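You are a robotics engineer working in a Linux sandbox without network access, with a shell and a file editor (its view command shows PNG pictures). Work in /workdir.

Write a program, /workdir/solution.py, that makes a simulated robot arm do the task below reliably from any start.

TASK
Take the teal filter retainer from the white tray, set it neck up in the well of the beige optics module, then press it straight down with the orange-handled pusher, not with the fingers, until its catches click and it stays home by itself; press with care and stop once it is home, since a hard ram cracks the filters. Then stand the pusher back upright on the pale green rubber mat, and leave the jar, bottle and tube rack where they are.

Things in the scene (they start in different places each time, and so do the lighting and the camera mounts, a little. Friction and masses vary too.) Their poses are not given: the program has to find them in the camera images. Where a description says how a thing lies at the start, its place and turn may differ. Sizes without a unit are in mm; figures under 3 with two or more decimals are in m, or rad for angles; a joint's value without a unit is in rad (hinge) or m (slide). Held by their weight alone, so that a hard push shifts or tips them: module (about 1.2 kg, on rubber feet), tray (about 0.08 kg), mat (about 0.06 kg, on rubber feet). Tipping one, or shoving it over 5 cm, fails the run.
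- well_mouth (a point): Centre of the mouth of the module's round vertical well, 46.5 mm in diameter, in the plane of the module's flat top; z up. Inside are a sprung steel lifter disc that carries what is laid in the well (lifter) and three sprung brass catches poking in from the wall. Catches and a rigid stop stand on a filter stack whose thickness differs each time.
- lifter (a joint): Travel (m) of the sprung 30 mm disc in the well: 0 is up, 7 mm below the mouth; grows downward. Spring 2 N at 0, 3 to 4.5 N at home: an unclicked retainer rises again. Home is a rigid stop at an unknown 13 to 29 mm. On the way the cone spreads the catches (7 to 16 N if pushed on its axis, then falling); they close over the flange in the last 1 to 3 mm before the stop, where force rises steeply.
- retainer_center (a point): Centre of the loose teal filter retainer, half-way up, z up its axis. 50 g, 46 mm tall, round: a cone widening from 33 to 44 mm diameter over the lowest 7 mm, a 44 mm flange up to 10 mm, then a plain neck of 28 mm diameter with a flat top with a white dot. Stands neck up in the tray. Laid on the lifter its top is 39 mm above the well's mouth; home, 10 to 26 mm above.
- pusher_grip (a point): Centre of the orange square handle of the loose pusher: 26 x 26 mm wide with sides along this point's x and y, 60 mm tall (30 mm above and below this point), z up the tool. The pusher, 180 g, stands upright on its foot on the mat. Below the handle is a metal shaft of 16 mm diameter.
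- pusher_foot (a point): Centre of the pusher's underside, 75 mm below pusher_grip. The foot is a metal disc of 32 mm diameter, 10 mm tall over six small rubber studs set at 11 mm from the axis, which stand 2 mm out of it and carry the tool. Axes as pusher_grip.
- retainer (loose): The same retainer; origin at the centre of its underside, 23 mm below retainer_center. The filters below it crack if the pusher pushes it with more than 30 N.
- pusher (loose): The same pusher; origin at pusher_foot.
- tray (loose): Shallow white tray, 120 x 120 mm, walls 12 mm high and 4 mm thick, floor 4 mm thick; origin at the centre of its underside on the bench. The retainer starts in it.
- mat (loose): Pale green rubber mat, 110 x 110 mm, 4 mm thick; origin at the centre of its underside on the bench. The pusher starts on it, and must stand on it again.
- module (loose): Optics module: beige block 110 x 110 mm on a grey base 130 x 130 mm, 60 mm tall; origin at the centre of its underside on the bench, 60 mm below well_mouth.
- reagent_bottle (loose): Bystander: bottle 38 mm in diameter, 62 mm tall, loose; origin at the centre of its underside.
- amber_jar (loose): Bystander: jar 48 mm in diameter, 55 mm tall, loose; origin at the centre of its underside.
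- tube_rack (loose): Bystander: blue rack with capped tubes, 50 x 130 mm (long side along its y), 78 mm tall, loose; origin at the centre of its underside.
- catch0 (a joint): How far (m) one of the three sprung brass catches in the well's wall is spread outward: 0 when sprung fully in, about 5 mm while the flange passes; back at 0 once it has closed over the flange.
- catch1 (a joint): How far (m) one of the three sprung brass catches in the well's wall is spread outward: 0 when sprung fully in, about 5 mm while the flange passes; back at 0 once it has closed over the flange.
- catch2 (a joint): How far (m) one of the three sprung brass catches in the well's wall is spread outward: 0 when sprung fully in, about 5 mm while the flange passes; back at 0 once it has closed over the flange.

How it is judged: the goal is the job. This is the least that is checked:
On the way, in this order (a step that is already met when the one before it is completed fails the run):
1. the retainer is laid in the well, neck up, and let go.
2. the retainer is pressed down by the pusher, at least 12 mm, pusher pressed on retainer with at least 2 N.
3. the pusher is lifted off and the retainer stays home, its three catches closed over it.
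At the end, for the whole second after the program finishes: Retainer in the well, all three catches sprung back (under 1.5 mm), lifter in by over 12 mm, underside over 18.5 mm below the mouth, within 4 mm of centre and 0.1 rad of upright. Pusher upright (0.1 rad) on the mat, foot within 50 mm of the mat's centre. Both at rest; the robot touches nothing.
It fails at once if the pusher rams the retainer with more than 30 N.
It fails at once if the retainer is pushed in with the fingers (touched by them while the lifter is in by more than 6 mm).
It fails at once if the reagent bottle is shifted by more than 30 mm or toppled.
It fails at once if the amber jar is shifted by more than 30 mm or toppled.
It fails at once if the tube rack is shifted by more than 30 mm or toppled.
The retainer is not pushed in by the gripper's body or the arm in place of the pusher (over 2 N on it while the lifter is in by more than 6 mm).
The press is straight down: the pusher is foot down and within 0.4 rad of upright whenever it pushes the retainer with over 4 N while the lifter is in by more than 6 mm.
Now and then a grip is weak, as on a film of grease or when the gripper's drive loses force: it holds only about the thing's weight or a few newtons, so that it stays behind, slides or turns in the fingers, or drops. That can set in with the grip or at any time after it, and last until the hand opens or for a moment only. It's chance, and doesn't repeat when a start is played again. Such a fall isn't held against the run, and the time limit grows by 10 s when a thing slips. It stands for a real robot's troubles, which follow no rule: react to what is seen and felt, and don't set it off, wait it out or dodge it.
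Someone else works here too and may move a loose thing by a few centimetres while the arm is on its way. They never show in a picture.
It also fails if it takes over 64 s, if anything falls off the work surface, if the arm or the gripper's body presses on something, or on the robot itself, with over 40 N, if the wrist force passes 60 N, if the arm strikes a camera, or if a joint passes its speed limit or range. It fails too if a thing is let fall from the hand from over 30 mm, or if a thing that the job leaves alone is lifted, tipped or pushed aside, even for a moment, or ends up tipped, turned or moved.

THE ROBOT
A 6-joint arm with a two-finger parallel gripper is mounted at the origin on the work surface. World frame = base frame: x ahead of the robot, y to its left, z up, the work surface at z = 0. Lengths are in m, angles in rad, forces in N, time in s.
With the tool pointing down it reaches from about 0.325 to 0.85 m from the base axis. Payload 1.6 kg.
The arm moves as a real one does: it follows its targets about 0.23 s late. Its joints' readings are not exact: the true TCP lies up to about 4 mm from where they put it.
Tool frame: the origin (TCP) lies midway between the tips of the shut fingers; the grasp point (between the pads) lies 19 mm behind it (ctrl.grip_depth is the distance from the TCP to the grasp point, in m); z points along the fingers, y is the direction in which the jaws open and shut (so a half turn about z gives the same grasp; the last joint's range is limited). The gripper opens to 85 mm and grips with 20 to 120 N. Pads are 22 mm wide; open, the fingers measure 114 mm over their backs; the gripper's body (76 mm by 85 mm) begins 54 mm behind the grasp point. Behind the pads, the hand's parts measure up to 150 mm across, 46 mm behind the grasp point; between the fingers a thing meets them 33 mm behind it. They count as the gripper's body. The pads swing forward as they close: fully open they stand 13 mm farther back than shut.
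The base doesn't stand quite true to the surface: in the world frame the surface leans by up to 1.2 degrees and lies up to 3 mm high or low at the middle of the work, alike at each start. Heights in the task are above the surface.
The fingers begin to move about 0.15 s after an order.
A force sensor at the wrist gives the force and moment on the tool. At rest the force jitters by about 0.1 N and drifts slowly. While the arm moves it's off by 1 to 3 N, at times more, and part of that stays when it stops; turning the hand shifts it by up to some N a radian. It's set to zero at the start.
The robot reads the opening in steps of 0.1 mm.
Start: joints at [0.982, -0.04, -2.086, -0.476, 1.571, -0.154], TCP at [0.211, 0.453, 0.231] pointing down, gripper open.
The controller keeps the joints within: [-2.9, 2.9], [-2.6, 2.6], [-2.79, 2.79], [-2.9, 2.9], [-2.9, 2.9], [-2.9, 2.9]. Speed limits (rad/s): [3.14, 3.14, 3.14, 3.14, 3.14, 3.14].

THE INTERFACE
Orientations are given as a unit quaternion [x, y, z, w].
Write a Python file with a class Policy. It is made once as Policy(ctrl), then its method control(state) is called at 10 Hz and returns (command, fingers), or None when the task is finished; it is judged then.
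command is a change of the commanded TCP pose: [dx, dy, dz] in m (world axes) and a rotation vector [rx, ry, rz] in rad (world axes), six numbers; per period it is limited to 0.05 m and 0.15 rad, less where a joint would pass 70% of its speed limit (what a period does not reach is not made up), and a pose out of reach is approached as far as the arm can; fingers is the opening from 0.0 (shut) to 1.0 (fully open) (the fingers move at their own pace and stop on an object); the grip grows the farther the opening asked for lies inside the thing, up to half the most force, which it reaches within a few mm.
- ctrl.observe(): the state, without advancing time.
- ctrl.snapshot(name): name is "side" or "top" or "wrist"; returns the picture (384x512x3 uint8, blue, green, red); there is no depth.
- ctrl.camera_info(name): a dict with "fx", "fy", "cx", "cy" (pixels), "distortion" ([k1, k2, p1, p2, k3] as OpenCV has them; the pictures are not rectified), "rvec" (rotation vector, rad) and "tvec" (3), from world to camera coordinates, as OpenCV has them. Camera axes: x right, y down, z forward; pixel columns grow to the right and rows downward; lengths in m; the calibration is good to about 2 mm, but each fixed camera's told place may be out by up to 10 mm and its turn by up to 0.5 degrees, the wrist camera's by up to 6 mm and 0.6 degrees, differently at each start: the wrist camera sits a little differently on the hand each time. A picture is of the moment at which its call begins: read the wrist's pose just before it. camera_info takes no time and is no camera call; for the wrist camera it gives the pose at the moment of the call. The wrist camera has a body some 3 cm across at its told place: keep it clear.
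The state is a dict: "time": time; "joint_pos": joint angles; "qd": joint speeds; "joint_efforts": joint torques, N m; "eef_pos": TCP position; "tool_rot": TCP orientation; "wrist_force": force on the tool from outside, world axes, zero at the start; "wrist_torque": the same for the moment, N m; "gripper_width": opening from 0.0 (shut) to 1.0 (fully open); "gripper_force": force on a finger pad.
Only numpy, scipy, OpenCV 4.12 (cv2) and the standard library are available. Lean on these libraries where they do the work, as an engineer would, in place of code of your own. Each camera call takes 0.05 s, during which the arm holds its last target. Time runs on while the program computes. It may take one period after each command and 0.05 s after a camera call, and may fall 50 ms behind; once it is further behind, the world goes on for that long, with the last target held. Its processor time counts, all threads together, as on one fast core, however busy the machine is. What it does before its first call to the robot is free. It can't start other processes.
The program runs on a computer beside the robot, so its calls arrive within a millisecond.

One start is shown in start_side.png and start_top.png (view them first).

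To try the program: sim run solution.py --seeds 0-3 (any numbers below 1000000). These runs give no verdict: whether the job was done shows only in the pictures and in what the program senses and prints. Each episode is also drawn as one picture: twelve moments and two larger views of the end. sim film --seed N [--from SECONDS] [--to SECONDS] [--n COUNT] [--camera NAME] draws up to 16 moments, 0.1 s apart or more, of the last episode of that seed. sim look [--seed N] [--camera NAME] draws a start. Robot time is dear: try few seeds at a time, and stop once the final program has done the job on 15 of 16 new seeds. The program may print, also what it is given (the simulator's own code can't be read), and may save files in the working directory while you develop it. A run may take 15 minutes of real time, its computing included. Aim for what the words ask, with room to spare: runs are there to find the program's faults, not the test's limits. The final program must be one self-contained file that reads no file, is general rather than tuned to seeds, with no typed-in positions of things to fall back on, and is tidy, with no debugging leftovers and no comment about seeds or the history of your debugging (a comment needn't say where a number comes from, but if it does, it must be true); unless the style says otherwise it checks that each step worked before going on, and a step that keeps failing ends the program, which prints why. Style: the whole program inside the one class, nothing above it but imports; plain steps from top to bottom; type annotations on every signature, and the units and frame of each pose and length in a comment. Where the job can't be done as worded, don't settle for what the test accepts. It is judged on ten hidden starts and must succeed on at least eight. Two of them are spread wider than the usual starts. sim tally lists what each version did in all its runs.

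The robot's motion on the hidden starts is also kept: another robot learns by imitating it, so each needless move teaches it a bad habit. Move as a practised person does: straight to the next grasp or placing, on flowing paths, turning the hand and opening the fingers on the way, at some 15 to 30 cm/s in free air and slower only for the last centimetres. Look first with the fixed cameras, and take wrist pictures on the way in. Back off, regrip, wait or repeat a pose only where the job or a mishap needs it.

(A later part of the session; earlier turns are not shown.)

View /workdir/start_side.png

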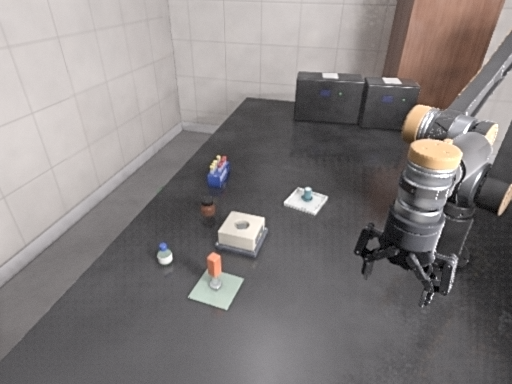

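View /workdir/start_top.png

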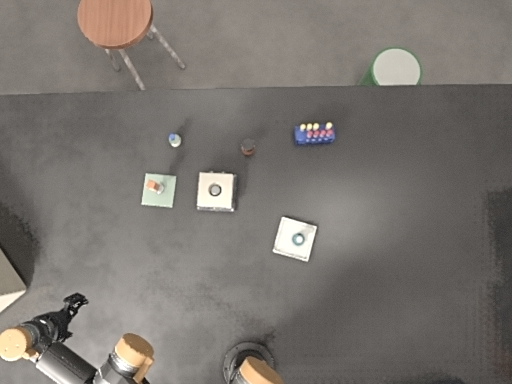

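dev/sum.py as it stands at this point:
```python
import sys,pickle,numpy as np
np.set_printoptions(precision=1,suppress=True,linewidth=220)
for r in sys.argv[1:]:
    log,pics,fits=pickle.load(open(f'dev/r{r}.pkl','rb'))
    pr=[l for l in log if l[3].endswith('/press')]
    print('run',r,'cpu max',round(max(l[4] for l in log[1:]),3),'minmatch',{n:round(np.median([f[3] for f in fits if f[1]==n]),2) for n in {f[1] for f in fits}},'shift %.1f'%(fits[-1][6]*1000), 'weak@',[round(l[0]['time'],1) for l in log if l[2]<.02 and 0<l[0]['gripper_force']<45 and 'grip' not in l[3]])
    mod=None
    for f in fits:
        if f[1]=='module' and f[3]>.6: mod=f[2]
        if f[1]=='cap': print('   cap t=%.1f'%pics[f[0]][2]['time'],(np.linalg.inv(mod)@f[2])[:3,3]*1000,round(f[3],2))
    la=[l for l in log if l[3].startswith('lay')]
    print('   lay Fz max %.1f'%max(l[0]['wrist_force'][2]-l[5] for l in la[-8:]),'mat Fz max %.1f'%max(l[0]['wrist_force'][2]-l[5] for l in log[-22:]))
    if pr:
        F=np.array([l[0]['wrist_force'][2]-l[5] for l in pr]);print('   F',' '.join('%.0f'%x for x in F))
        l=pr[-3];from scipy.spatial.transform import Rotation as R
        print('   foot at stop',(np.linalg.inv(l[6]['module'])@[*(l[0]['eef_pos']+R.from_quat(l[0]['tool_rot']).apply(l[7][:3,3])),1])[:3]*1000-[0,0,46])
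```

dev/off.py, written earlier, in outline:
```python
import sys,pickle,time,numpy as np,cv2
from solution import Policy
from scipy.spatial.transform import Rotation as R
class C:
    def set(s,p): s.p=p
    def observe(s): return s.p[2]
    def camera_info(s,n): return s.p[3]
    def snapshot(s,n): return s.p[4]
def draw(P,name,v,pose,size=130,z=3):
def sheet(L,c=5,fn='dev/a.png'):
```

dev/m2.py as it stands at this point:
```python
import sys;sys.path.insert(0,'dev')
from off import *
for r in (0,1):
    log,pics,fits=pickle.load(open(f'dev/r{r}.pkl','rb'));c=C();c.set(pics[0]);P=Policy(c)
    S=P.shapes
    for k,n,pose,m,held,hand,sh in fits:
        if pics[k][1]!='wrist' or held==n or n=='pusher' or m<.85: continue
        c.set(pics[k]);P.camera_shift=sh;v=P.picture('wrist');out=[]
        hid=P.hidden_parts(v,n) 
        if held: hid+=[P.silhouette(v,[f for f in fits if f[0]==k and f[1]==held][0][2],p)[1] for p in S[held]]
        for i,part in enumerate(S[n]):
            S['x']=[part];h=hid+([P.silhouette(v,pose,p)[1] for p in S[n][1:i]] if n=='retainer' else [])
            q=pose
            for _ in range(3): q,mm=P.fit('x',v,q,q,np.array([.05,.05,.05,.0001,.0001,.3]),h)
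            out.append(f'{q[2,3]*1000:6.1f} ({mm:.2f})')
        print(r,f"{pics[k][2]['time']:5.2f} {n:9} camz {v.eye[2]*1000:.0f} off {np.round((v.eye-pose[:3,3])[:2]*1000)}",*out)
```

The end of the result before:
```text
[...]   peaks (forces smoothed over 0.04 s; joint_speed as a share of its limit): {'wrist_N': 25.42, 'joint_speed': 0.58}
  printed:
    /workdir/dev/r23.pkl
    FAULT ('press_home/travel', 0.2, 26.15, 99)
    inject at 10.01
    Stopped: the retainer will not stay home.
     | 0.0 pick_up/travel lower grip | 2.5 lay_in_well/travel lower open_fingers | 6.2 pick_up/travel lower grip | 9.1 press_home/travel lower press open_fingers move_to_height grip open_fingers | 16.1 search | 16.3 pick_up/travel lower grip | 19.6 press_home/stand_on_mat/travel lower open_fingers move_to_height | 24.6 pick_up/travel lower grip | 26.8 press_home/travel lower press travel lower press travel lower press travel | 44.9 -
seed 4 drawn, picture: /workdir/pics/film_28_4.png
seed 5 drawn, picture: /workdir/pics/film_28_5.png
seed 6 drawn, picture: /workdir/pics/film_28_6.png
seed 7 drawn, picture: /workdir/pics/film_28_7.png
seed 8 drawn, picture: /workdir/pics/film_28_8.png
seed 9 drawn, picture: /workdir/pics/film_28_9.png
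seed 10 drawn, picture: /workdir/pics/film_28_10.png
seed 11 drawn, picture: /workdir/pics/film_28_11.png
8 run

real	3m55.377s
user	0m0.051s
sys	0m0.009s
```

```bash
cd /workdir; python3 - <<'E'
import pickle
f=open('dev/r19.pkl','rb')
try: pickle.load(f);print('ok')
except Exception as e: print(e)
E
ls -la dev/r19.pkl; python3 dev/an.py 23 l 9.8 16.4 | awk 'NR%2'; python3 dev/sum.py 23 21 16; python3 dev/an.py 23 f 27 45 | grep -v mat| head -70; python3 dev/an.py 21 l 10.2 13.7;  sim film --seed 4 --from 11 --to 30 --camera wrist;  sim film --seed 10 --from 15.6 --to 16.6 --n 8 --camera side
```

View /workdir/pics/film_28_11.png

```text
pickle data was truncated
-rwxr-xr-x 1 agent agent 67108864 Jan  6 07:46 dev/r19.pkl
9.86 ss_home/travel [ 452.6 -344.7  150.8] [ 7.9 94.4 29.4] [-2.1  1.7  0.6] 25.2 60
10.11 ss_home/travel [ 458.1 -286.6  177.1] [  7.8 106.1   1.1] [-0.6  3.1 -0.6] 25.2 60
10.36 ss_home/travel [ 463.5 -218.   178.9] [ 6.8 93.8 -1.7] [-2.   1.9  0.3] 26.1 0
10.61 ss_home/travel [ 469.  -152.9  177.7] [ 1.2 38.2 -9. ] [-1.9  3.7  0.3] 26.1 0
10.86 ess_home/lower [ 470.6 -119.9  175. ] [-0.3  5.2 -6.3] [-2.   2.9  0.2] 26.1 0
11.06 ess_home/press [ 470.2 -115.3  171. ] [ 0.   0.6 -5.3] [-1.8  2.5  0.4] 26.1 0
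11.26 ess_home/press [ 470.1 -114.4  168.1] [ 0.1 -0.3 -5.3] [-1.2  2.4  0.3] 26.1 0
11.51 ess_home/press [ 470.1 -114.1  164.4] [ 0.2 -0.6 -4.7] [-1.2  2.7  0.3] 26.1 0
11.71 ess_home/press [ 470.1 -114.1  161.8] [ 0.2 -0.6 -5.1] [-1.4  2.8  0.4] 26.1 0
11.91 ess_home/press [ 470.1 -114.   158.9] [ 0.2 -0.6 -5.2] [-2.   2.8  0.4] 26.1 0
12.11 ess_home/press [ 470.1 -114.   155.9] [ 0.2 -0.6 -5.2] [-1.5  3.   0.8] 26.1 0
12.36 ess_home/press [ 470.1 -114.   152.7] [ 0.2 -0.6 -5. ] [-1.7  2.8  0.7] 26.1 0
12.56 ess_home/press [ 470.1 -114.   149.9] [ 0.2 -0.6 -5.2] [-1.8  2.9  0.4] 26.1 0
12.76 ess_home/press [ 470.1 -114.   146.9] [ 0.2 -0.6 -5.2] [-1.6  2.9  0.1] 26.1 0
13.01 ess_home/press [ 470.1 -114.   143.4] [ 0.2 -0.6 -4.7] [-1.8  3.2  0.5] 26.1 0
13.21 ess_home/press [ 470.1 -114.   140.8] [ 0.2 -0.6 -5.1] [-1.8  3.   0.5] 26.1 0
13.41 ess_home/press [ 470.1 -114.   137.9] [ 0.2 -0.6 -5.2] [-1.5  3.   0.1] 26.1 0
13.61 ess_home/press [ 470.1 -114.   134.9] [ 0.2 -0.6 -5.2] [-2.4  2.8  0.3] 26.1 0
13.86 ess_home/press [ 470.1 -114.   131.7] [ 0.2 -0.6 -5. ] [-1.8  3.2 -0. ] 26.1 0
14.06 ess_home/press [ 470.1 -114.   128.9] [ 0.2 -0.6 -5.2] [-2.   3.2  0.6] 26.1 0
14.26 ess_home/press [ 470. -114.  126.] [ 0.2 -0.7 -1. ] [-1.5  3.1  0.6] 26.1 0
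14.46 e/open_fingers [ 470.  -114.   124.9] [ 0.2 -0.7  1.2] [-1.6  2.8  0.5] 26.1 0
14.71 e/open_fingers [ 469.5 -113.8  125.1] [ 0.8 -0.9  1. ] [-1.9  2.9  0.9] 32.0 0
14.91 me/regrip/grip [ 469.5 -113.8  125.7] [ 0.8 -0.9 -1.4] [-1.7  3.2  0.6] 48.1 0
15.11 me/regrip/grip [ 470. -114.  126.] [ 0.3 -0.7 -1.7] [-1.6  3.1  0.6] 42.2 0
15.31 me/regrip/grip [ 470.2 -114.1  125.4] [ 0.  -0.6 -1.2] [-1.5  3.3  0.6] 12.9 0
15.51 me/regrip/grip [ 470.3 -114.1  125.1] [-0.  -0.6 -0.9] [-2.   2.8  0.5] 12.0 0
15.71 p/open_fingers [ 470.3 -114.1  125. ] [-0.  -0.6 -0.8] [-1.7  3.1  0.6] 12.0 0
15.91 p/open_fingers [ 470.3 -114.1  125. ] [-0.  -0.6 -0.7] [-1.7  3.2  0.6] 17.9 0
16.11 search         [ 470.3 -114.1  125. ] [-0.  -0.6 -0.7] [-1.8  3.1  0.8] 47.6 0
run 23 cpu max 0.145 minmatch {'pusher': np.float64(0.81), 'cap': np.float64(0.72), 'retainer': np.float64(0.88), 'mat': np.float64(0.97), 'module': np.float64(0.79)} shift -1.8 weak@ [10.3]
   cap t=6.2 [ 0.2  1.1 51.6] 0.91
   cap t=33.7 [ 0.2  1.5 37.1] 0.72
   cap t=39.4 [-0.   1.7 36.9] 0.7
   cap t=44.8 [-0.1  1.9 37.2] 0.72
   lay Fz max 0.7 mat Fz max 26.3
   F 0 0 0 0 1 0 0 0 1 0 1 1 1 1 0 0 -0 0 1 0 1 0 0 0 0 0 0 -0 0 1 0 1 0 -1 -0 0 -0 -1 -0 -0 -0 0 -0 -0 0 1 0 0 1 1 0 3 6 7 6 7 8 8 8 7 7 1 -1 -0 -0 -0 1 2 5 9 13 16 17 0 -1 0 -0 0 0 0 0 -0 -0 -0 0 -0 0 -0 0 -0 0 0 1 0 0 0 0 1 7 15 19 22 25 26 0 1 1 0 0 0 0 1 0 0 0 0 0 0 0 -0 0 0 0 1 1 0 0 1 7 14 19 23 26 26
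   foot at stop [ 0.5 -1.5 21.6]
run 21 cpu max 0.129 minmatch {'pusher': np.float64(0.41), 'cap': np.float64(0.94), 'retainer': np.float64(0.86), 'mat': np.float64(0.94), 'module': np.float64(0.93)} shift -1.5 weak@ [10.8]
   cap t=6.0 [-0.5  1.1 51.6] 0.92
   cap t=14.1 [-0.7 -0.6 25.4] 0.97
   lay Fz max 1.0 mat Fz max 45.8
   F 8 6 7 7 7 6 5 7 9 10 11 11 7 1 0 -0 1 2 4 7 10 11 13 13
   foot at stop [ 1.9  0.3 50.9]
run 16 cpu max 0.106 minmatch {'pusher': np.float64(0.83), 'cap': np.float64(0.46), 'retainer': np.float64(0.82), 'mat': np.float64(0.99), 'module': np.float64(0.92)} shift -0.7 weak@ [10.3, 10.4, 10.6, 10.7, 10.8, 10.9, 11.1, 11.2, 11.3, 11.4, 11.6, 11.7, 11.8, 11.9, 15.7]
   cap t=4.7 [-1.1 -0.4 16.1] 0.28
   cap t=5.0 [-0.  -0.1 15.6] 0.25
   cap t=6.1 [ 0.2 -0.8 11.6] 0.46
   cap t=6.2 [ 0.2 -0.9 11.7] 0.51
   cap t=12.3 [-0.4  0.2 52.6] 0.96
   lay Fz max 1.0 mat Fz max 2.1
   F 0 0 -0 -0 -1 -0 -0 -0 0 0 0 2 5 6 7 8 8 9 7 5 -0 -0 -0 -0 1 2 6 11 15 17 19
   foot at stop [ 1.3 -0.9 30.6]
27.01 pusher   0.89 [ 446.6 -359.9   -8.5] [ -0.3   0.1 -92.2] hand [ 447.1 -358.4   61.3] INHAND [-2.1 -0.  69.8] [0.4 0.1]
27.26 pusher   0.89 [ 446.2 -359.7   26.8] [ -0.3   0.1 -92.1] hand [ 446.9 -358.2   96.5] INHAND [-2.1 -0.2 69.7] [ 0.4 -0. ]
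27.51 pusher   0.88 [ 448.4 -341.9   83.4] [ -0.2  -0.3 -92.4] hand [ 448.9 -340.   152.8] INHAND [-2.  -0.2 69.4] [ 0.5 -0. ]
27.76 pusher   0.86 [ 454.9 -283.1  112.7] [ -0.1  -0.5 -92.3] hand [ 455.2 -281.2  182.1] INHAND [-2.  -0.1 69.4] [ 0.5 -0. ]
28.01 pusher   0.91 [ 460.8 -214.2  115.4] [ -0.1  -0.3 -92.2] hand [ 461.2 -212.4  184.8] INHAND [-2.  -0.1 69.4] [ 0.5 -0. ]
28.01 module   0.85 [ 474.9 -115.7   -4.2] [-0.3 -0.2 63.4] hand [ 461.2 -212.4  184.8]
28.26 pusher   0.83 [ 467.9 -150.4  113.5] [ -0.2  -0.1 -92. ] hand [ 468.3 -148.8  183.4] INHAND [-1.9 -0.2 69.8] [0.5 0. ]
28.26 module   0.95 [ 475.5 -114.    -5.4] [ 0.2  0.2 63.4] hand [ 468.3 -148.8  183.4]
29.01 pusher   0.88 [ 475.3 -112.5   96.5] [ -0.   -0.2 -92. ] hand [ 475.6 -110.8  166.5] INHAND [-1.9 -0.2 70. ] [0.4 0. ]
29.76 pusher   0.81 [ 475.4 -112.1   86.4] [  0.    0.2 -92. ] hand [ 475.7 -110.6  156.1] INHAND [-1.7 -0.2 69.7] [ 0. -0.]
30.51 pusher   0.81 [ 475.4 -112.    75.8] [  0.    0.3 -92.1] hand [ 475.7 -110.6  145.6] INHAND [-1.7 -0.3 69.8] [-0.1 -0. ]
31.26 pusher   0.84 [ 476.  -113.1   69.5] [  0.1   0.  -92.1] hand [ 476.2 -111.4  139.2] INHAND [-1.8 -0.3 69.8] [-0.  0.]
32.01 pusher   0.79 [ 475.4 -110.6   62.7] [  0.    1.2 -92.1] hand [ 475.3 -110.4  132.8] INHAND [-0.4  0.2 70.1] [-1.  -0.1]
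32.96 pusher   0.81 [ 477.9 -113.1   60.9] [  0.3  -0.1 -92.1] hand [ 477.5 -111.3  130.6] INHAND [-1.8 -0.  69.7] [0.1 0. ]
33.21 pusher   0.80 [ 473.9 -111.2   62.7] [ -0.3   0.4 -92. ] hand [ 474.3 -110.2  132.3] INHAND [-1.3  0.  69.6] [-0.1  0. ]
33.21 module   0.78 [ 477.3 -110.8   -6.2] [-0.  -0.1 63.4] hand [ 474.3 -110.2  132.3]
33.46 pusher   0.83 [ 473.8 -111.5   88.8] [ -0.3   0.4 -92. ] hand [ 474.6 -110.2  158.5] INHAND [-1.7 -0.4 69.7] [-0.1  0.1]
33.46 module   0.77 [ 477.7 -111.6   -6.2] [-0.  -0.2 63.3] hand [ 474.6 -110.2  158.5]
33.71 pusher   0.81 [ 473.1 -132.1  107.2] [ -0.1   0.3 -91.9] hand [ 473.4 -130.9  177. ] INHAND [-1.4 -0.2 69.8] [-0.  0.]
33.71 module   0.79 [ 476.8 -115.    -5.9] [-0.1 -0.1 63.5] hand [ 473.4 -130.9  177. ]
33.71 cap      0.72 [ 475.4 -114.2   31.2] [-0.1 -0.1 63.5] hand [ 473.4 -130.9  177. ]
33.96 pusher   0.88 [ 467.4 -187.1  105. ] [  0.    1.4 -92. ] hand [ 467.4 -187.3  175. ] INHAND [-0.1  0.2 70. ] [-1.1 -0.2]
33.96 module   0.76 [ 475.7 -117.4   -5.7] [-0.  -0.3 63.4] hand [ 467.4 -187.3  175. ]
34.21 pusher   0.91 [ 461.3 -235.6  107.1] [ -0.1  -0.4 -92.2] hand [ 461.6 -233.8  176.3] INHAND [-1.9 -0.  69.2] [ 0.4 -0. ]
34.21 module   1.00 [ 475.  -117.9   -6.9] [-0.3 -0.1 63.3] hand [ 461.6 -233.8  176.3]
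34.46 pusher   0.88 [ 463.8 -224.2  109.4] [  0.1  -0.2 -92.1] hand [ 464.  -222.5  178.9] INHAND [-1.9 -0.1 69.5] [ 0.4 -0.1]
34.46 module   0.80 [ 474.7 -116.3   -6.7] [-0.1 -0.1 63.4] hand [ 464.  -222.5  178.9]
34.71 pusher   0.84 [ 469.6 -168.2  108.6] [ -0.1  -0.1 -91.9] hand [ 469.8 -166.8  178.5] INHAND [-1.7 -0.1 69.8] [ 0.3 -0. ]
34.71 module   0.73 [ 475.6 -113.5   -5.8] [ 0.1 -0.2 63.5] hand [ 469.8 -166.8  178.5]
34.96 pusher   0.81 [ 474.1 -124.8  108. ] [ -0.    0.3 -91.8] hand [ 474.3 -123.7  178. ] INHAND [-1.5 -0.2 70. ] [0.1 0. ]
34.96 module   0.74 [ 477.  -112.2   -7.2] [ 0.  -0.2 63.4] hand [ 474.3 -123.7  178. ]
35.71 pusher   0.84 [ 475.8 -111.3   92. ] [  0.   -0.2 -92. ] hand [ 476.1 -109.6  162. ] INHAND [-1.9 -0.2 70. ] [ 0.4 -0. ]
36.46 pusher   0.81 [ 475.8 -111.    81.7] [  0.    0.2 -92. ] hand [ 476.1 -109.5  151.4] INHAND [-1.7 -0.3 69.8] [ 0. -0.]
37.21 pusher   0.78 [ 476.5 -109.5   70.8] [  0.1   1.3 -92. ] hand [ 476.1 -109.5  140.9] INHAND [-0.2  0.4 70.1] [-1.1 -0.1]
37.96 pusher   0.79 [ 477.  -109.5   60.8] [  0.2   1.5 -92. ] hand [ 476.5 -109.7  131. ] INHAND [-0.   0.3 70.2] [-1.3 -0.1]
38.61 pusher   0.84 [ 479.9 -112.2   60.7] [  0.6  -0.  -92.1] hand [ 479.2 -110.6  130.3] INHAND [-1.6  0.1 69.6] [ 0. -0.]
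38.86 pusher   0.79 [ 475.9 -109.3   61.5] [  0.    1.4 -92.1] hand [ 475.5 -109.4  131.7] INHAND [-0.   0.5 70.2] [-1.3 -0.1]
38.86 module   0.80 [ 477.4 -110.6   -6.5] [-0.1 -0.2 63.4] hand [ 475.5 -109.4  131.7]
39.11 pusher   0.79 [ 474.5 -110.2   86.8] [ -0.2   0.8 -92.1] hand [ 475.2 -109.1  155.9] INHAND [-1.5 -0.3 69.1] [-0.5 -0. ]
39.11 module   0.79 [ 477.8 -111.4   -6.3] [-0.  -0.2 63.4] hand [ 475.2 -109.1  155.9]
39.36 pusher   0.83 [ 473.5 -131.6  103.8] [ -0.1   0.  -91.9] hand [ 473.8 -130.2  173.5] INHAND [-1.7 -0.1 69.7] [ 0.2 -0. ]
39.36 module   0.77 [ 476.8 -114.8   -5.9] [-0.1 -0.2 63.5] hand [ 473.8 -130.2  173.5]
39.36 cap      0.70 [ 475.2 -114.2   31. ] [-0.1 -0.2 63.5] hand [ 473.8 -130.2  173.5]
39.61 pusher   0.83 [ 468.  -187.5  103.2] [  0.1   1.3 -92. ] hand [ 467.9 -187.6  173.3] INHAND [-0.2  0.2 70.1] [-1.1 -0.2]
39.61 module   0.76 [ 475.7 -117.6   -5.4] [-0.1 -0.3 63.6] hand [ 467.9 -187.6  173.3]
39.86 pusher   0.91 [ 460.8 -235.8  105.5] [ -0.1  -0.4 -92.2] hand [ 461.1 -233.9  174.7] INHAND [-1.9 -0.  69.2] [ 0.5 -0. ]
39.86 module   1.00 [ 475.  -117.9   -6.9] [-0.3 -0.1 63.3] hand [ 461.1 -233.9  174.7]
40.11 pusher   0.89 [ 463.1 -224.3  108. ] [  0.1  -0.2 -92.1] hand [ 463.3 -222.5  177.5] INHAND [-1.9 -0.1 69.5] [ 0.3 -0.1]
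40.11 module   0.84 [ 474.7 -116.3   -6.7] [-0.1 -0.1 63.4] hand [ 463.3 -222.5  177.5]
40.36 pusher   0.84 [ 468.7 -168.2  107.1] [ -0.1  -0.  -91.9] hand [ 469.  -166.9  176.9] INHAND [-1.6 -0.  69.9] [ 0.2 -0. ]
40.36 module   0.72 [ 475.5 -113.6   -5.9] [ 0.2 -0.1 63.4] hand [ 469.  -166.9  176.9]
40.61 pusher   0.81 [ 473.1 -124.8  106.3] [ -0.    0.2 -91.8] hand [ 473.3 -123.7  176.4] INHAND [-1.6 -0.2 70. ] [0.1 0. ]
40.61 module   0.75 [ 476.9 -112.3   -7.2] [ 0.  -0.2 63.4] hand [ 473.3 -123.7  176.4]
41.36 pusher   0.83 [ 474.8 -111.2   89. ] [  0.   0. -92.] hand [ 475.1 -109.6  158.8] INHAND [-1.9 -0.3 69.8] [ 0.2 -0. ]
42.11 pusher   0.83 [ 474.7 -111.1   78.4] [ -0.    0.2 -92. ] hand [ 475.1 -109.5  148.2] INHAND [-1.8 -0.3 69.9] [-0. -0.]
42.86 pusher   0.81 [ 475.4 -109.6   67.6] [  0.1   1.3 -92. ] hand [ 475.1 -109.5  137.7] INHAND [-0.3  0.3 70.1] [-1.1 -0.1]
44.01 pusher   0.83 [ 478.9 -112.4   60.5] [  0.6   0.  -92.1] hand [ 478.3 -110.7  130.3] INHAND [-1.6 -0.  69.8] [-0.1  0. ]
44.26 pusher   0.77 [ 474.5 -110.6   62. ] [ -0.1   0.3 -92.1] hand [ 474.7 -109.5  131.6] INHAND [-1.3  0.1 69.6] [-0.2 -0. ]
44.26 module   0.79 [ 477.3 -110.6   -6.5] [-0.1 -0.2 63.4] hand [ 474.7 -109.5  131.6]
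44.51 pusher   0.76 [ 473.4 -110.1   86.4] [ -0.3   0.9 -92. ] hand [ 474.2 -109.1  155.5] INHAND [-1.4 -0.4 69.1] [-0.6 -0. ]
44.51 module   0.78 [ 477.7 -111.5   -6.3] [ 0.  -0.2 63.3] hand [ 474.2 -109.1  155.5]
44.76 pusher   0.81 [ 472.5 -131.5  103.3] [ -0.2   0.2 -91.9] hand [ 472.9 -130.3  173.1] INHAND [-1.6 -0.2 69.8] [0.1 0. ]
44.76 module   0.79 [ 476.9 -114.8   -6. ] [-0.1 -0.2 63.5] hand [ 472.9 -130.3  173.1]
44.76 cap      0.72 [ 475.  -114.2   31.2] [-0.1 -0.2 63.5] hand [ 472.9 -130.3  173.1]
10.25 ss_home/travel [ 565.9 -147.5  185.1] [61.4 60.4 -0.4] [-3.9 -2.2 -0.8] 25.2 60
10.35 ss_home/travel [ 585.6 -129.6  185.4] [54.5 54.5 -1.3] [-4.  -3.2 -0.8] 25.2 60
10.50 ss_home/travel [ 611.6 -102.6  185. ] [30.8 29.7 -7.6] [-4.  -2.3 -0.4] 25.2 60
10.60 ess_home/lower [624.3 -90.3 184.6] [ 16.1  15.3 -12.2] [-3.4 -1.9  1.7] 28.8 0
10.75 ess_home/lower [635.6 -78.9 180.7] [  4.8   3.9 -10.7] [-3.8 -1.9  2.5] 29.0 0
10.85 ess_home/lower [638.1 -76.6 177.1] [ 2.3  1.6 -7.1] [-4.2 -2.6  4.1] 24.2 62
10.95 ess_home/lower [640.  -76.3 175.5] [0.5 1.3 0. ] [-5.2 -3.2  9. ] 24.2 60
11.05 ess_home/press [640.7 -76.2 174.3] [-0.2  1.2  0.4] [-5.4 -2.8  7.6] 24.2 60
11.15 ess_home/press [640.6 -76.  174.1] [-0.1  1.  -0. ] [-5.4 -3.1  6.3] 24.2 60
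11.25 ess_home/press [640.4 -75.8 174. ] [ 0.   0.8 -0.7] [-4.8 -3.2  6.7] 24.2 60
11.35 ess_home/press [640.4 -75.8 174. ] [ 0.1  0.8 -1.4] [-5.1 -3.2  6.6] 24.2 60
11.50 ess_home/press [640.4 -75.9 174. ] [ 0.1  0.9 -2. ] [-5.1 -3.3  6.8] 24.2 60
11.60 ess_home/press [640.4 -76.  174. ] [ 0.1  1.  -2.7] [-5.2 -3.6  6.4] 24.2 60
11.70 ess_home/press [640.5 -75.6 174.1] [-0.1  0.7 -3.5] [-5.2 -3.7  5.4] 24.2 60
11.80 ess_home/press [640.9 -75.3 174.2] [-0.4  0.3 -4.3] [-5.7 -3.3  7.4] 24.2 60
11.90 ess_home/press [641.2 -75.2 174.1] [-0.7  0.2 -4.8] [-6.  -3.9  9.2] 24.2 61
12.00 ess_home/press [641.3 -75.2 173.8] [-0.8  0.2 -4.9] [-5.7 -4.2 10.1] 24.2 61
12.10 ess_home/press [641.4 -75.3 173.2] [-0.8  0.2 -4.9] [-5.9 -4.1 10.6] 24.2 61
12.20 ess_home/press [641.5 -75.3 172.6] [-0.8  0.2 -4.8] [-5.8 -3.9 10.6] 24.2 61
12.30 ess_home/press [641.2 -75.2 171.4] [-0.5  0.1 -4.3] [-4.7 -3.2  7.4] 24.2 60
12.45 ess_home/press [640.1 -73.8 168.1] [ 0.6 -1.2 -1.7] [-3.8 -2.7  0.9] 24.2 59
12.55 ess_home/press [640.2 -72.2 167. ] [ 0.5 -2.6 -1.3] [-3.6 -3.1  0. ] 24.2 59
12.65 ess_home/press [640.3 -72.1 166.4] [ 0.3 -2.6 -1.5] [-3.6 -2.4 -0.1] 24.2 59
12.75 ess_home/press [640.5 -72.4 166.1] [ 0.1 -2.3 -1.9] [-3.7 -2.3  1.1] 24.2 59
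12.85 ess_home/press [640.7 -72.7 165.8] [-0.1 -1.9 -2.3] [-4.1 -2.2  2.1] 24.2 59
12.95 ess_home/press [640.8 -73.2 165.4] [-0.2 -1.4 -2.6] [-4.2 -1.7  4.2] 24.2 59
13.05 ess_home/press [641.  -73.6 165.2] [-0.4 -1.  -3.1] [-4.4 -1.2  6.7] 24.2 59
13.20 ess_home/press [641.4 -73.9 165. ] [-0.8 -0.7 -3.6] [-4.6 -1.1  9.8] 24.2 60
13.30 ess_home/press [641.7 -74.  164.9] [-1.1 -0.7 -3.5] [-4.9 -1.1 11.1] 24.2 60
13.40 ess_home/press [642.  -74.1 164.8] [-1.2 -0.5 -1.9] [-5.6 -1.  12.6] 24.2 60
13.50 ess_home/press [642.1 -74.1 164.8] [-1.2 -0.4 -0.4] [-5.3 -1.1 13.1] 24.2 60
13.60 ss_home/travel [642.1 -74.1 164.8] [-1.2 -0.4 11.3] [-5.4 -1.  12.9] 24.2 60
picture: /workdir/pics/part_0_4.png
picture: /workdir/pics/part_1_10.png
```

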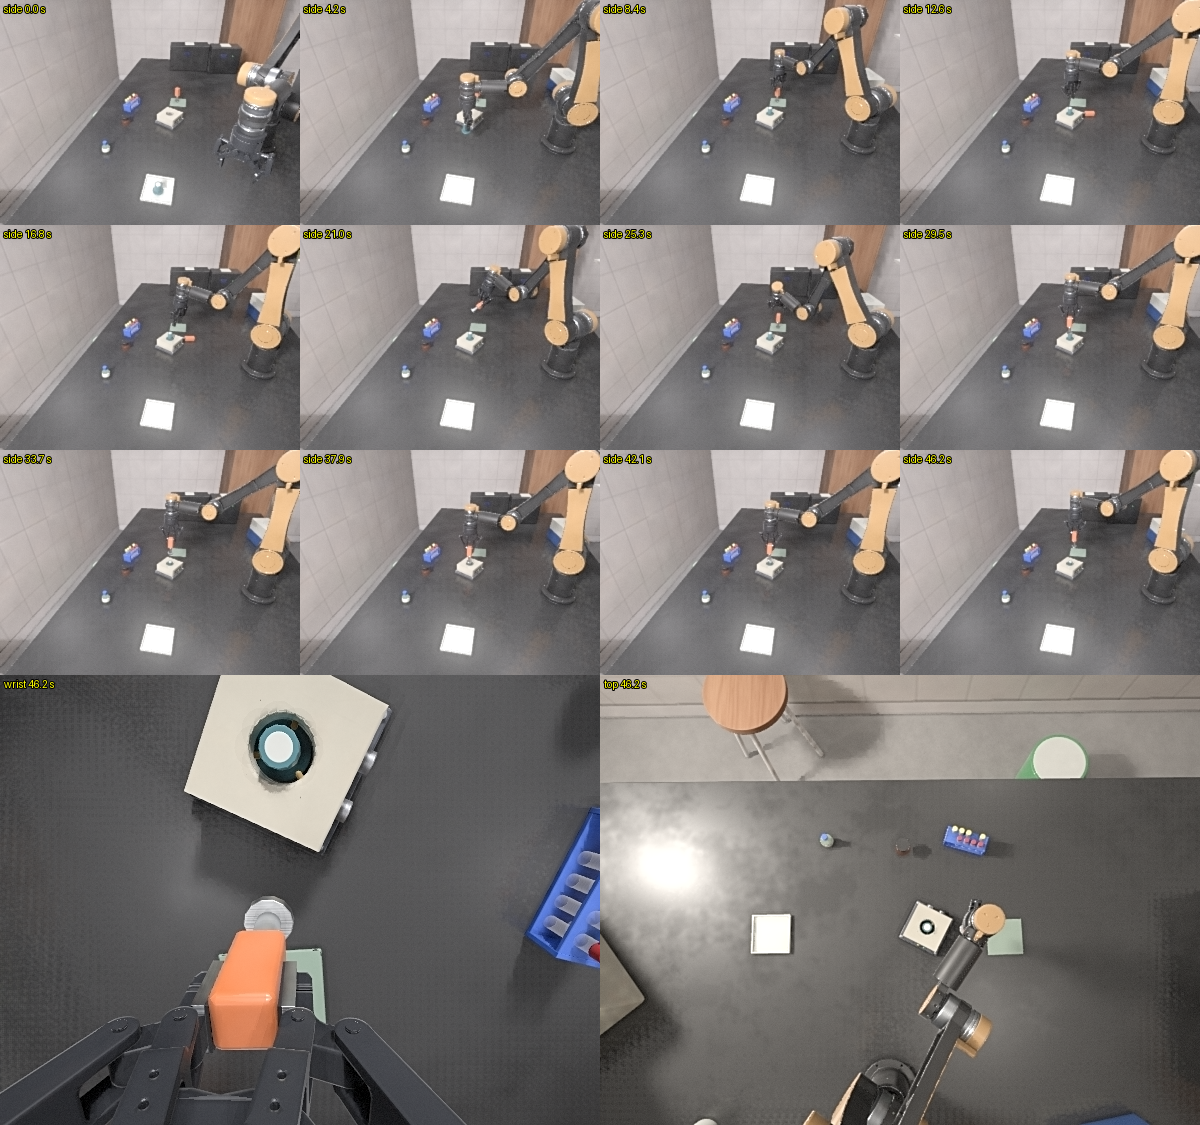

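View /workdir/pics/part_0_4.png

View /workdir/pics/film_28_10.png

```bash
cd /workdir; python3 dev/an.py 23 i 33.1 34.3; cp dev/a.png dev/c.png; python3 dev/an.py 21 if 10.3 12.5;  python3 -c "
import cv2,numpy as np
cv2.imwrite('dev/a.png',np.vstack([cv2.imread('dev/c.png'),cv2.imread('dev/a.png')[:780]]))"; python3 dev/an.py 16 f 15 17; python3 dev/an.py 16 l 15.2 16.2
```

View /workdir/dev/a.png

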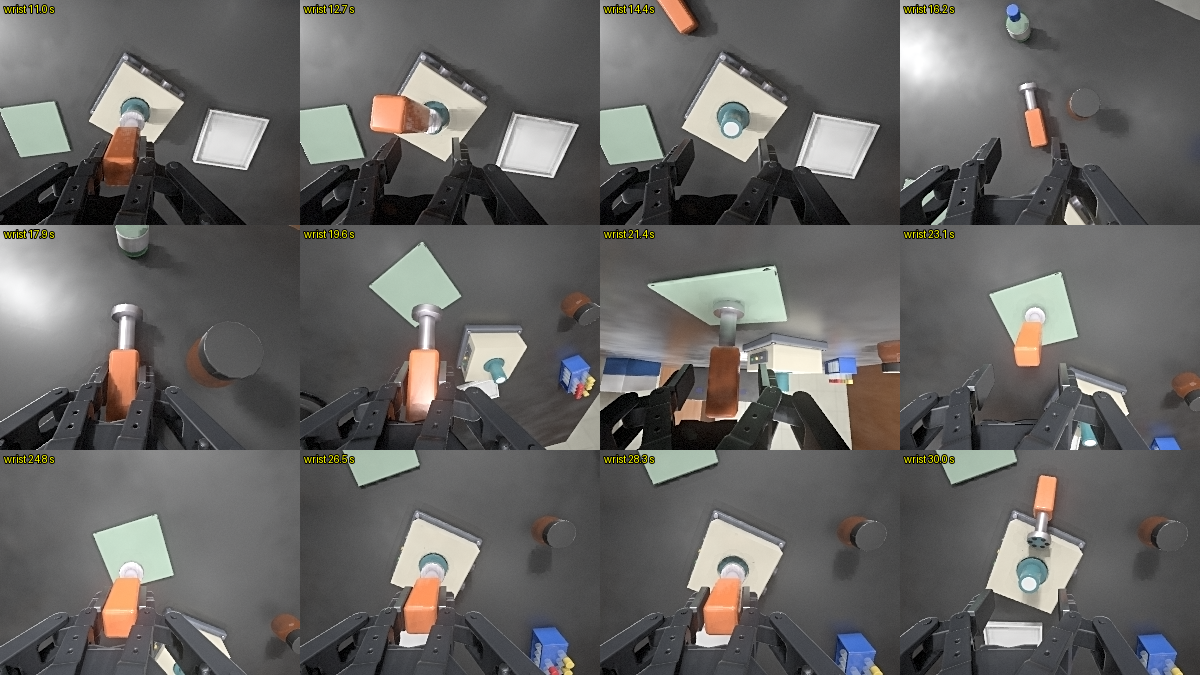

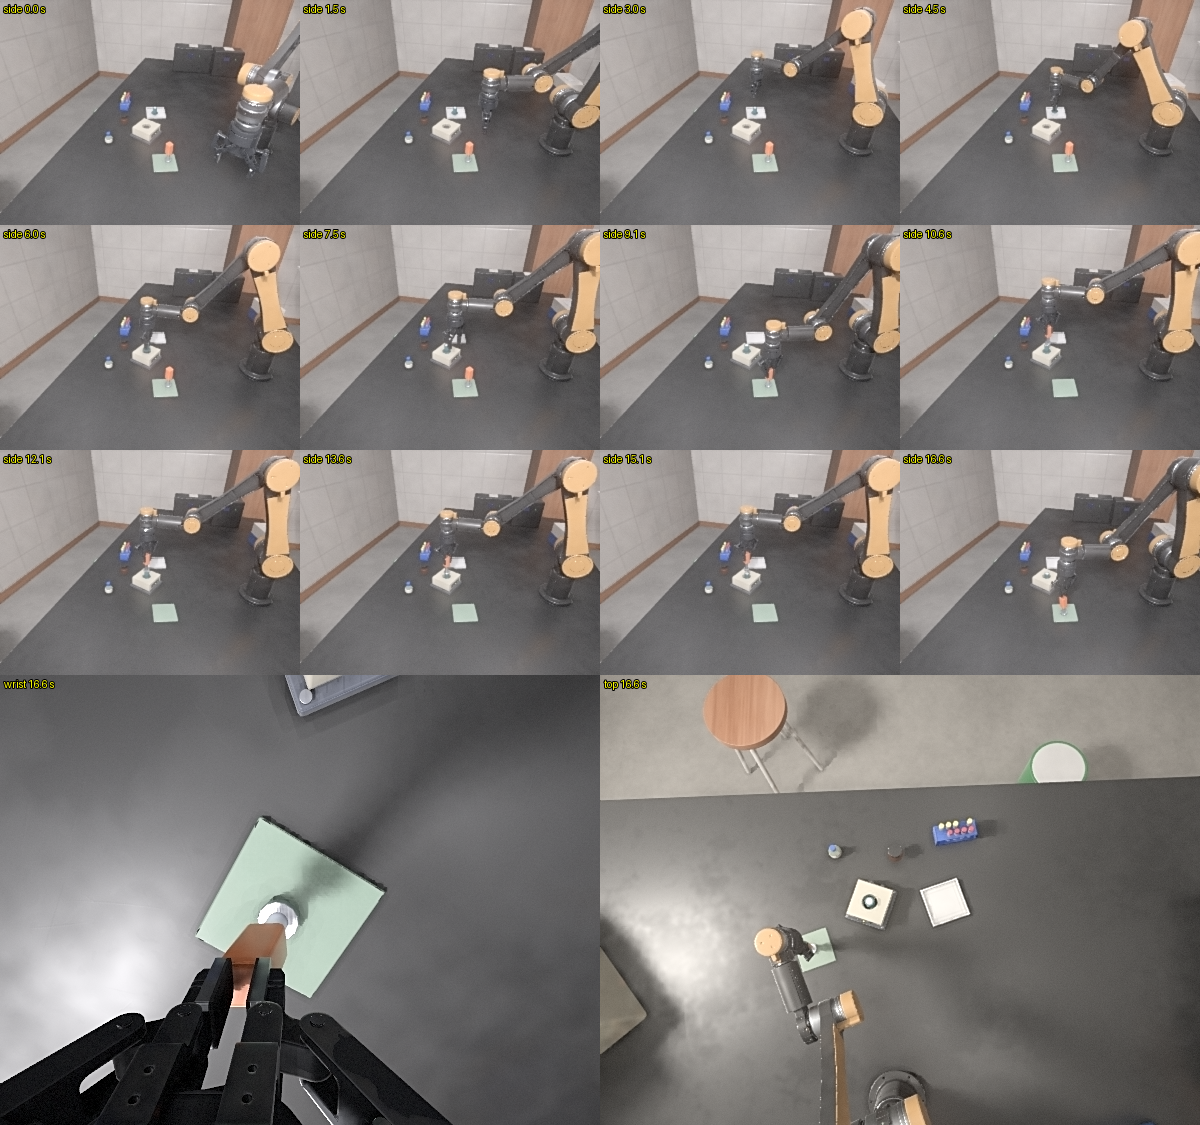

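```text
10.35 pusher   0.86 [ 586.1 -129.3  116.3] [-0.6 -0.5 70.5] hand [ 585.6 -129.6  185.4] INHAND [ 0.3 -0.5 69.2] [-0.6  0.5]
10.35 module   1.00 [641.6 -73.4   0.5] [ 0.1 -0.7 16.3] hand [ 585.6 -129.6  185.4]
10.60 pusher   0.66 [626.4 -91.3 114.1] [ 0.4 -0.5 70.7] hand [624.3 -90.3 184.6] INHAND [ 2.1  0.4 70.5] [0.5 0.4]
10.60 module   0.99 [640.9 -73.4  -0.6] [ 0.4 -0.6 16.4] hand [624.3 -90.3 184.6]
11.35 pusher   0.34 [641.7 -81.1 103.7] [ 2.7 -0.4 70.6] hand [640.4 -75.8 174. ] INHAND [ 2.7  4.4 70.3] [2.8 0.7]
11.35 pusher   0.41 [636.4 -79.4  81.1] [ 0.4 -0.2 70.6] hand [640.4 -75.8 174. ] INHAND [-2.9  4.4 93. ] [0.5 0.4]
11.35 pusher   0.27 [666.7 -89.7 113.1] [-23.5  -0.5  70.9] hand [640.4 -75.8 174. ] INHAND [29.2  4.7 61. ] [-22.7   0.3]
12.30 pusher   0.38 [642.5 -79.5 101.4] [ 2.8 -0.5 70.6] hand [641.2 -75.2 171.4] INHAND [ 2.2  3.6 70. ] [3.2 0.6]
12.30 pusher   0.33 [637.2 -79.9  78.5] [ 0.1 -0.3 70.6] hand [641.2 -75.2 171.4] INHAND [-2.9  5.7 92.9] [0.4 0.3]
12.30 pusher   0.28 [667.6 -89.3 110.5] [-23.8  -0.6  70.9] hand [641.2 -75.2 171.4] INHAND [29.2  5.  61.1] [-22.8   0.3]
15.40 pusher   0.74 [ 363.5 -264.3   -9.7] [-0.5 -2.1 88.1] hand [ 362.4 -266.7   59. ]
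15.65 pusher   0.81 [ 360.5 -262.7   -7.3] [-0.2 -2.6 88.1] hand [ 360.5 -265.7   61.4] INHAND [-2.6 -0.2 68.7] [2.3 0.5]
15.90 pusher   0.73 [ 361.4 -263.9   25.2] [-0.2 -4.4 88.1] hand [ 361.5 -265.8   96.4] INHAND [-1.3 -0.1 71.1] [3.9 0.5]
16.15 pusher   0.75 [ 375.  -249.5   79.3] [-0.1 -4.1 87.9] hand [ 375.2 -251.1  150.5] INHAND [-1.3 -0.1 71.2] [3.8 0.4]
16.40 pusher   0.58 [ 410.9 -204.3  110.4] [-0.2 -3.2 88. ] hand [ 411.  -204.8  180.2] INHAND [-0.3 -0.1 69.8] [3.1 0.4]
16.40 pusher   0.80 [ 411.1 -202.8  104.4] [-0.3 -2.1 88. ] hand [ 411.  -204.8  180.2] INHAND [-1.8 -0.2 75.8] [1.9 0.5]
16.65 pusher   0.88 [ 452.5 -148.5  110.9] [-0.4 -2.1 88. ] hand [ 452.3 -150.7  187.1] INHAND [-2.  -0.3 76.2] [1.9 0.6]
16.65 mat      1.00 [ 390.9 -275.5  -14.1] [-0.1 -0.  83.6] hand [ 452.3 -150.7  187.1]
16.90 pusher   0.89 [ 482.5 -110.6  116.1] [-0.5 -2.3 88.2] hand [ 482.  -112.8  191.9] INHAND [-1.8 -0.4 75.8] [2.  0.5]
16.90 mat      1.00 [ 390.6 -275.8  -14.2] [-0.   0.  83.6] hand [ 482.  -112.8  191.9]
15.20 pick_up/grip   [ 362.7 -266.7   59.8] [-0.4 -0.4 -1.6] [ 2.6 -5.3 -0.3] 54.2 0
15.30 pick_up/grip   [ 362.5 -266.6   59.2] [-0.2 -0.5 -1. ] [ 2.9 -5.7 -0.3] 39.4 0
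15.40 ss_home/travel [ 362.4 -266.7   59. ] [-0.2 -0.5  9.6] [ 2.4 -4.4  2.1] 25.2 62
15.55 ss_home/travel [ 362.3 -266.6   59. ] [-0.  -0.5 30.7] [ 2.9 -4.9  0.9] 25.2 61
15.65 ss_home/travel [ 360.5 -265.7   61.4] [ 1.8 -1.5 65.8] [ 3.3 -5.8 -3.1] 25.4 43
15.80 ss_home/travel [ 361.  -265.3   77.3] [ 7.7  6.5 74.9] [ 3.6 -5.9 -3.6] 24.9 65
15.90 ss_home/travel [ 361.5 -265.8   96.4] [29.7 36.4 83.1] [ 2.3 -6.7 -2.4] 24.9 65
16.05 ss_home/travel [ 365.4 -263.3  130.2] [42.4 55.5 57.3] [ 2.  -6.9 -1.1] 24.9 65
16.15 ss_home/travel [ 375.2 -251.1  150.5] [58.1 76.7 36.4] [ 3.1 -7.2  0.3] 24.9 65
```

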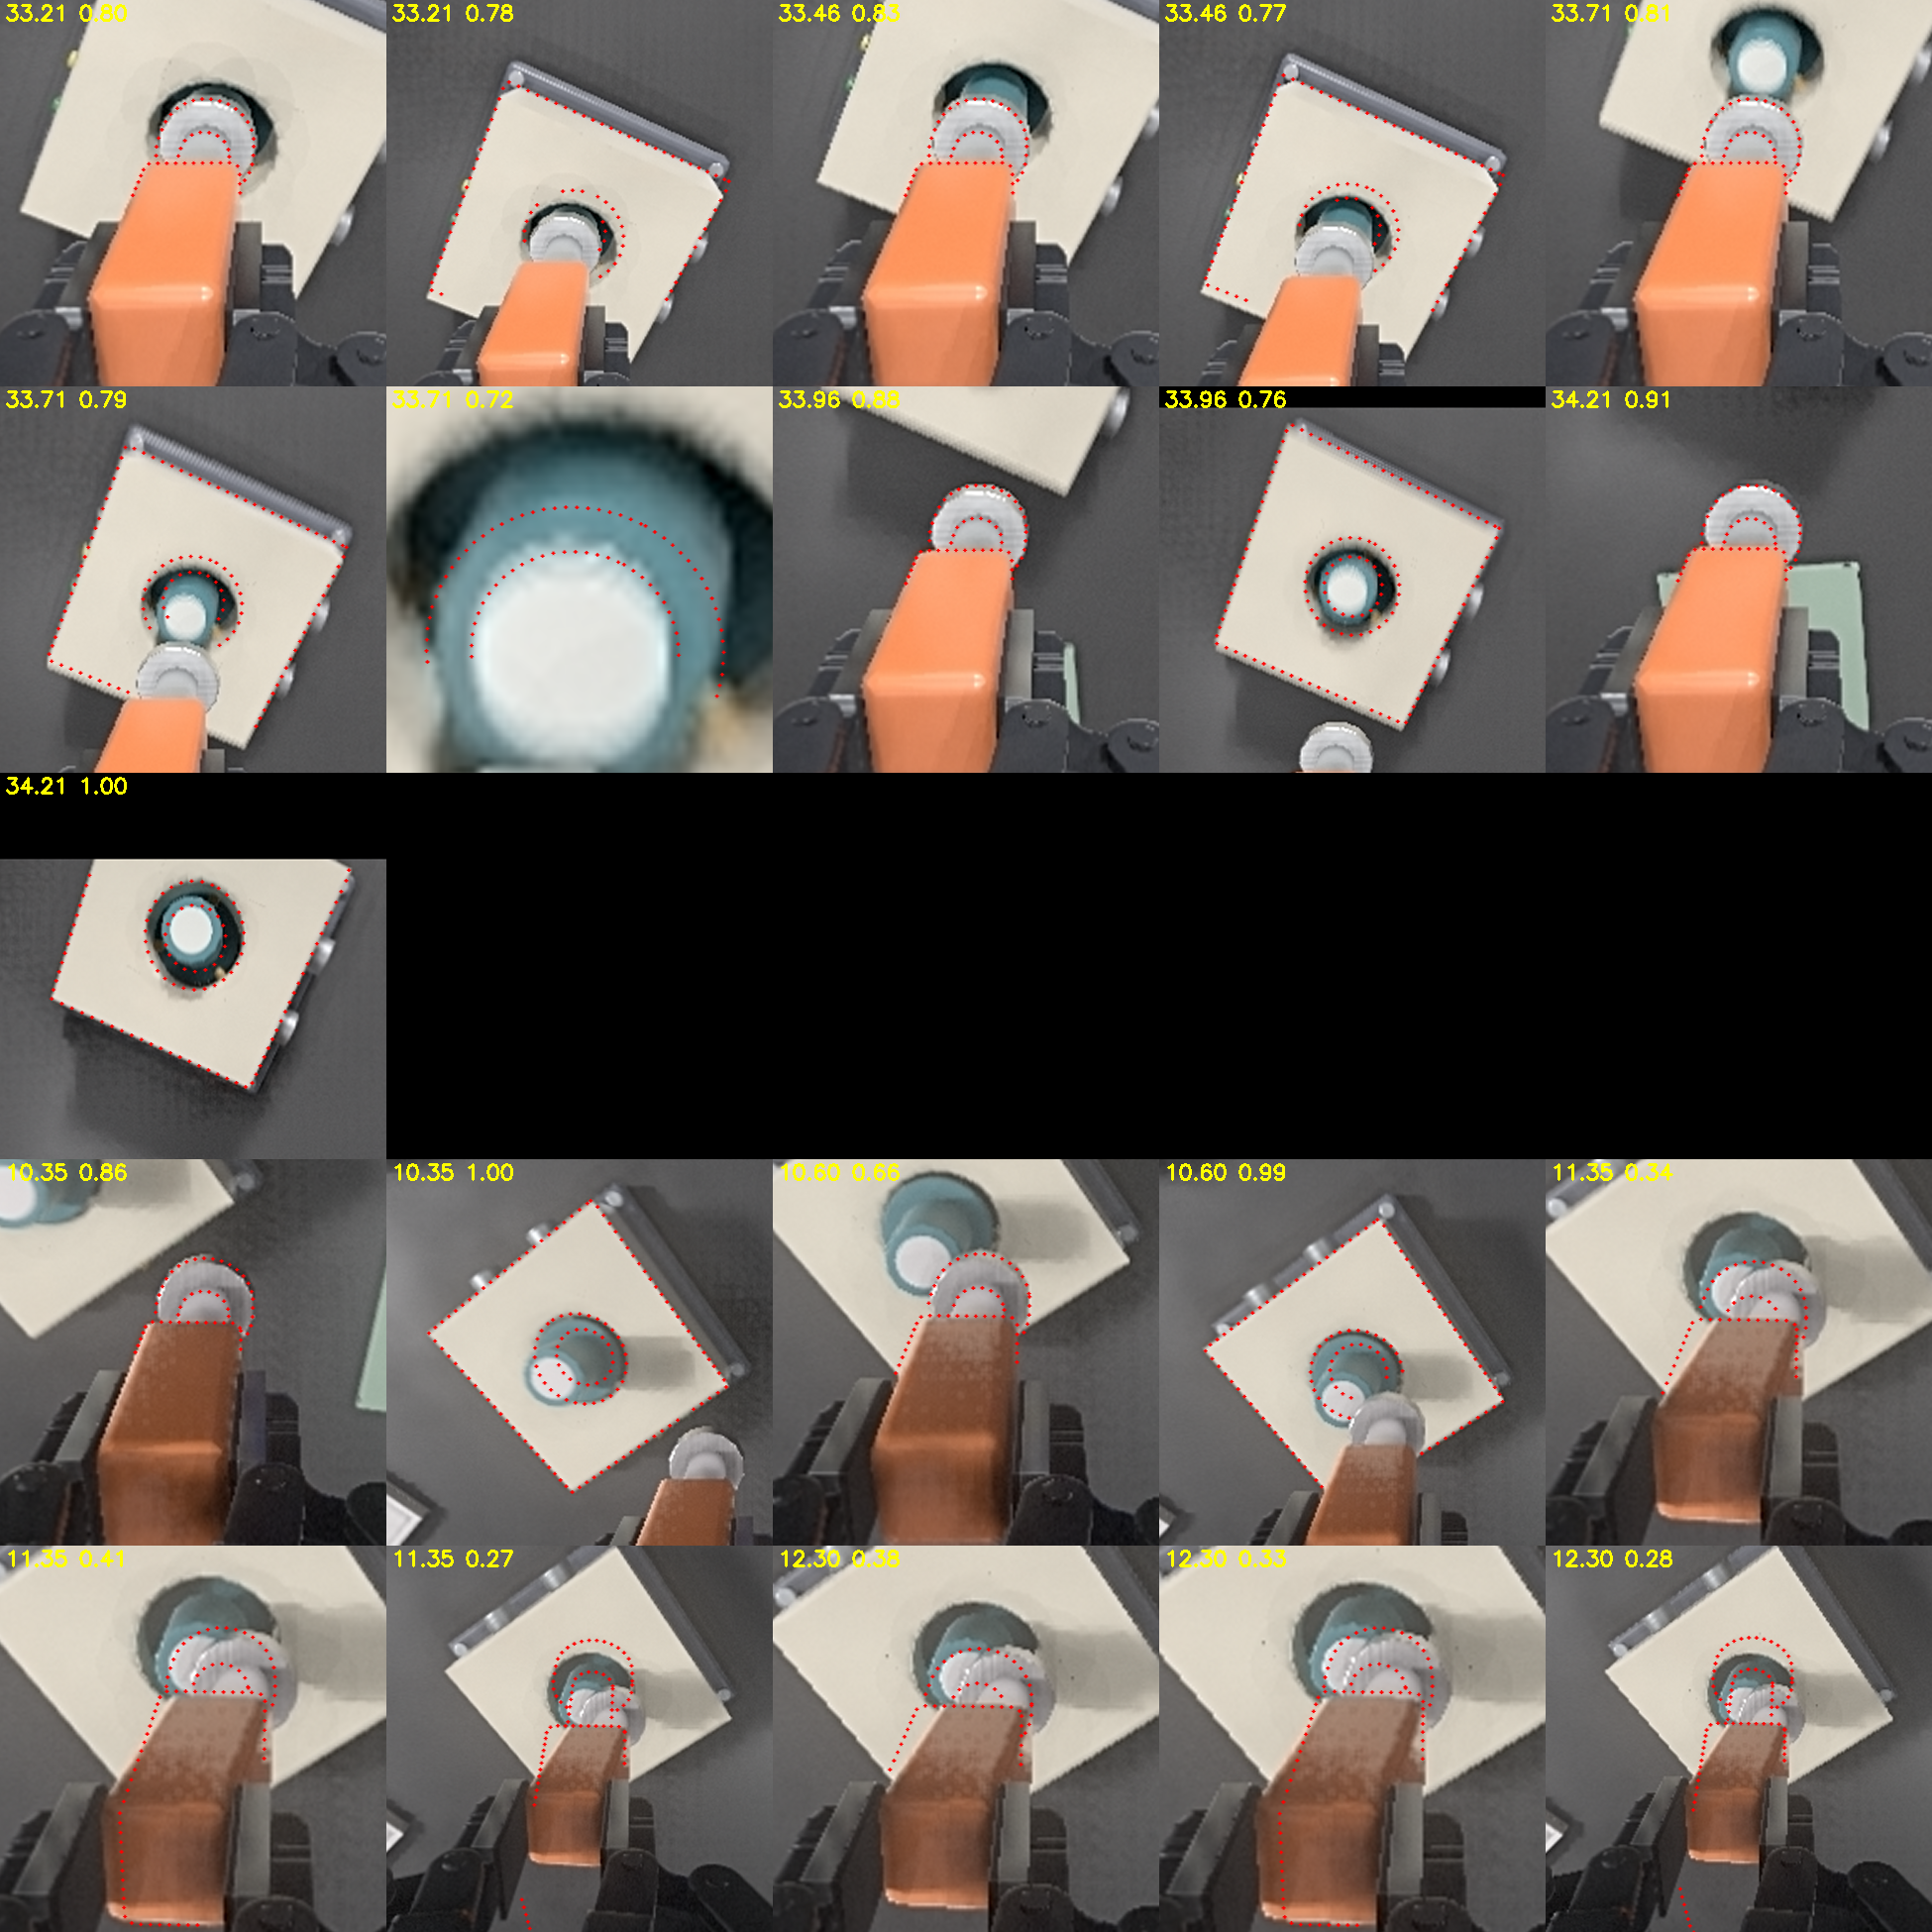

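```bash
cd /workdir; cat > dev/m4.py <<'E'
import sys;sys.path.insert(0,'dev')
from off import *
zs=np.arange(2,22)/1000;acc=np.zeros(len(zs))
for r in (2,3,5,6,7,9,10,11,18,20):
    log,pics,fits=pickle.load(open(f'dev/r{r}.pkl','rb'));c=C();c.set(pics[0]);P=Policy(c)
    for k,n,pose,m,held,hand,sh in fits:
        if n!='module' or m<.97 or pics[k][1]!='wrist':continue
        c.set(pics[k]);P.camera_shift=sh;v=P.picture('wrist');top=P.shapes['module'][2];h=P.hidden_parts(v,'x')+[P.silhouette(v,pose,top)[1]]
        for i,z in enumerate(zs):
            b=top.copy();b[:,2]=z;P.shapes['x']=[b];P.held='x';pts,px,nr,o=P.outline('x',v,pose,h,100);P.held=None
            if len(pts): acc[i]+=P.edge_strength(v,px[None],nr,o).mean()
print(np.c_[zs*1000,acc].T)
E
python3 dev/m4.py
```

```text
[[  2.    3.    4.    5.    6.    7.    8.    9.   10.   11.   12.   13.   14.   15.   16.   17.   18.   19.   20.   21. ]
 [364.8 380.4 397.6 415.6 419.1 441.4 468.2 493.6 521.  547.4 575.7 604.9 630.1 647.1 653.9 644.  628.9 602.9 575.2 544.6]]
```

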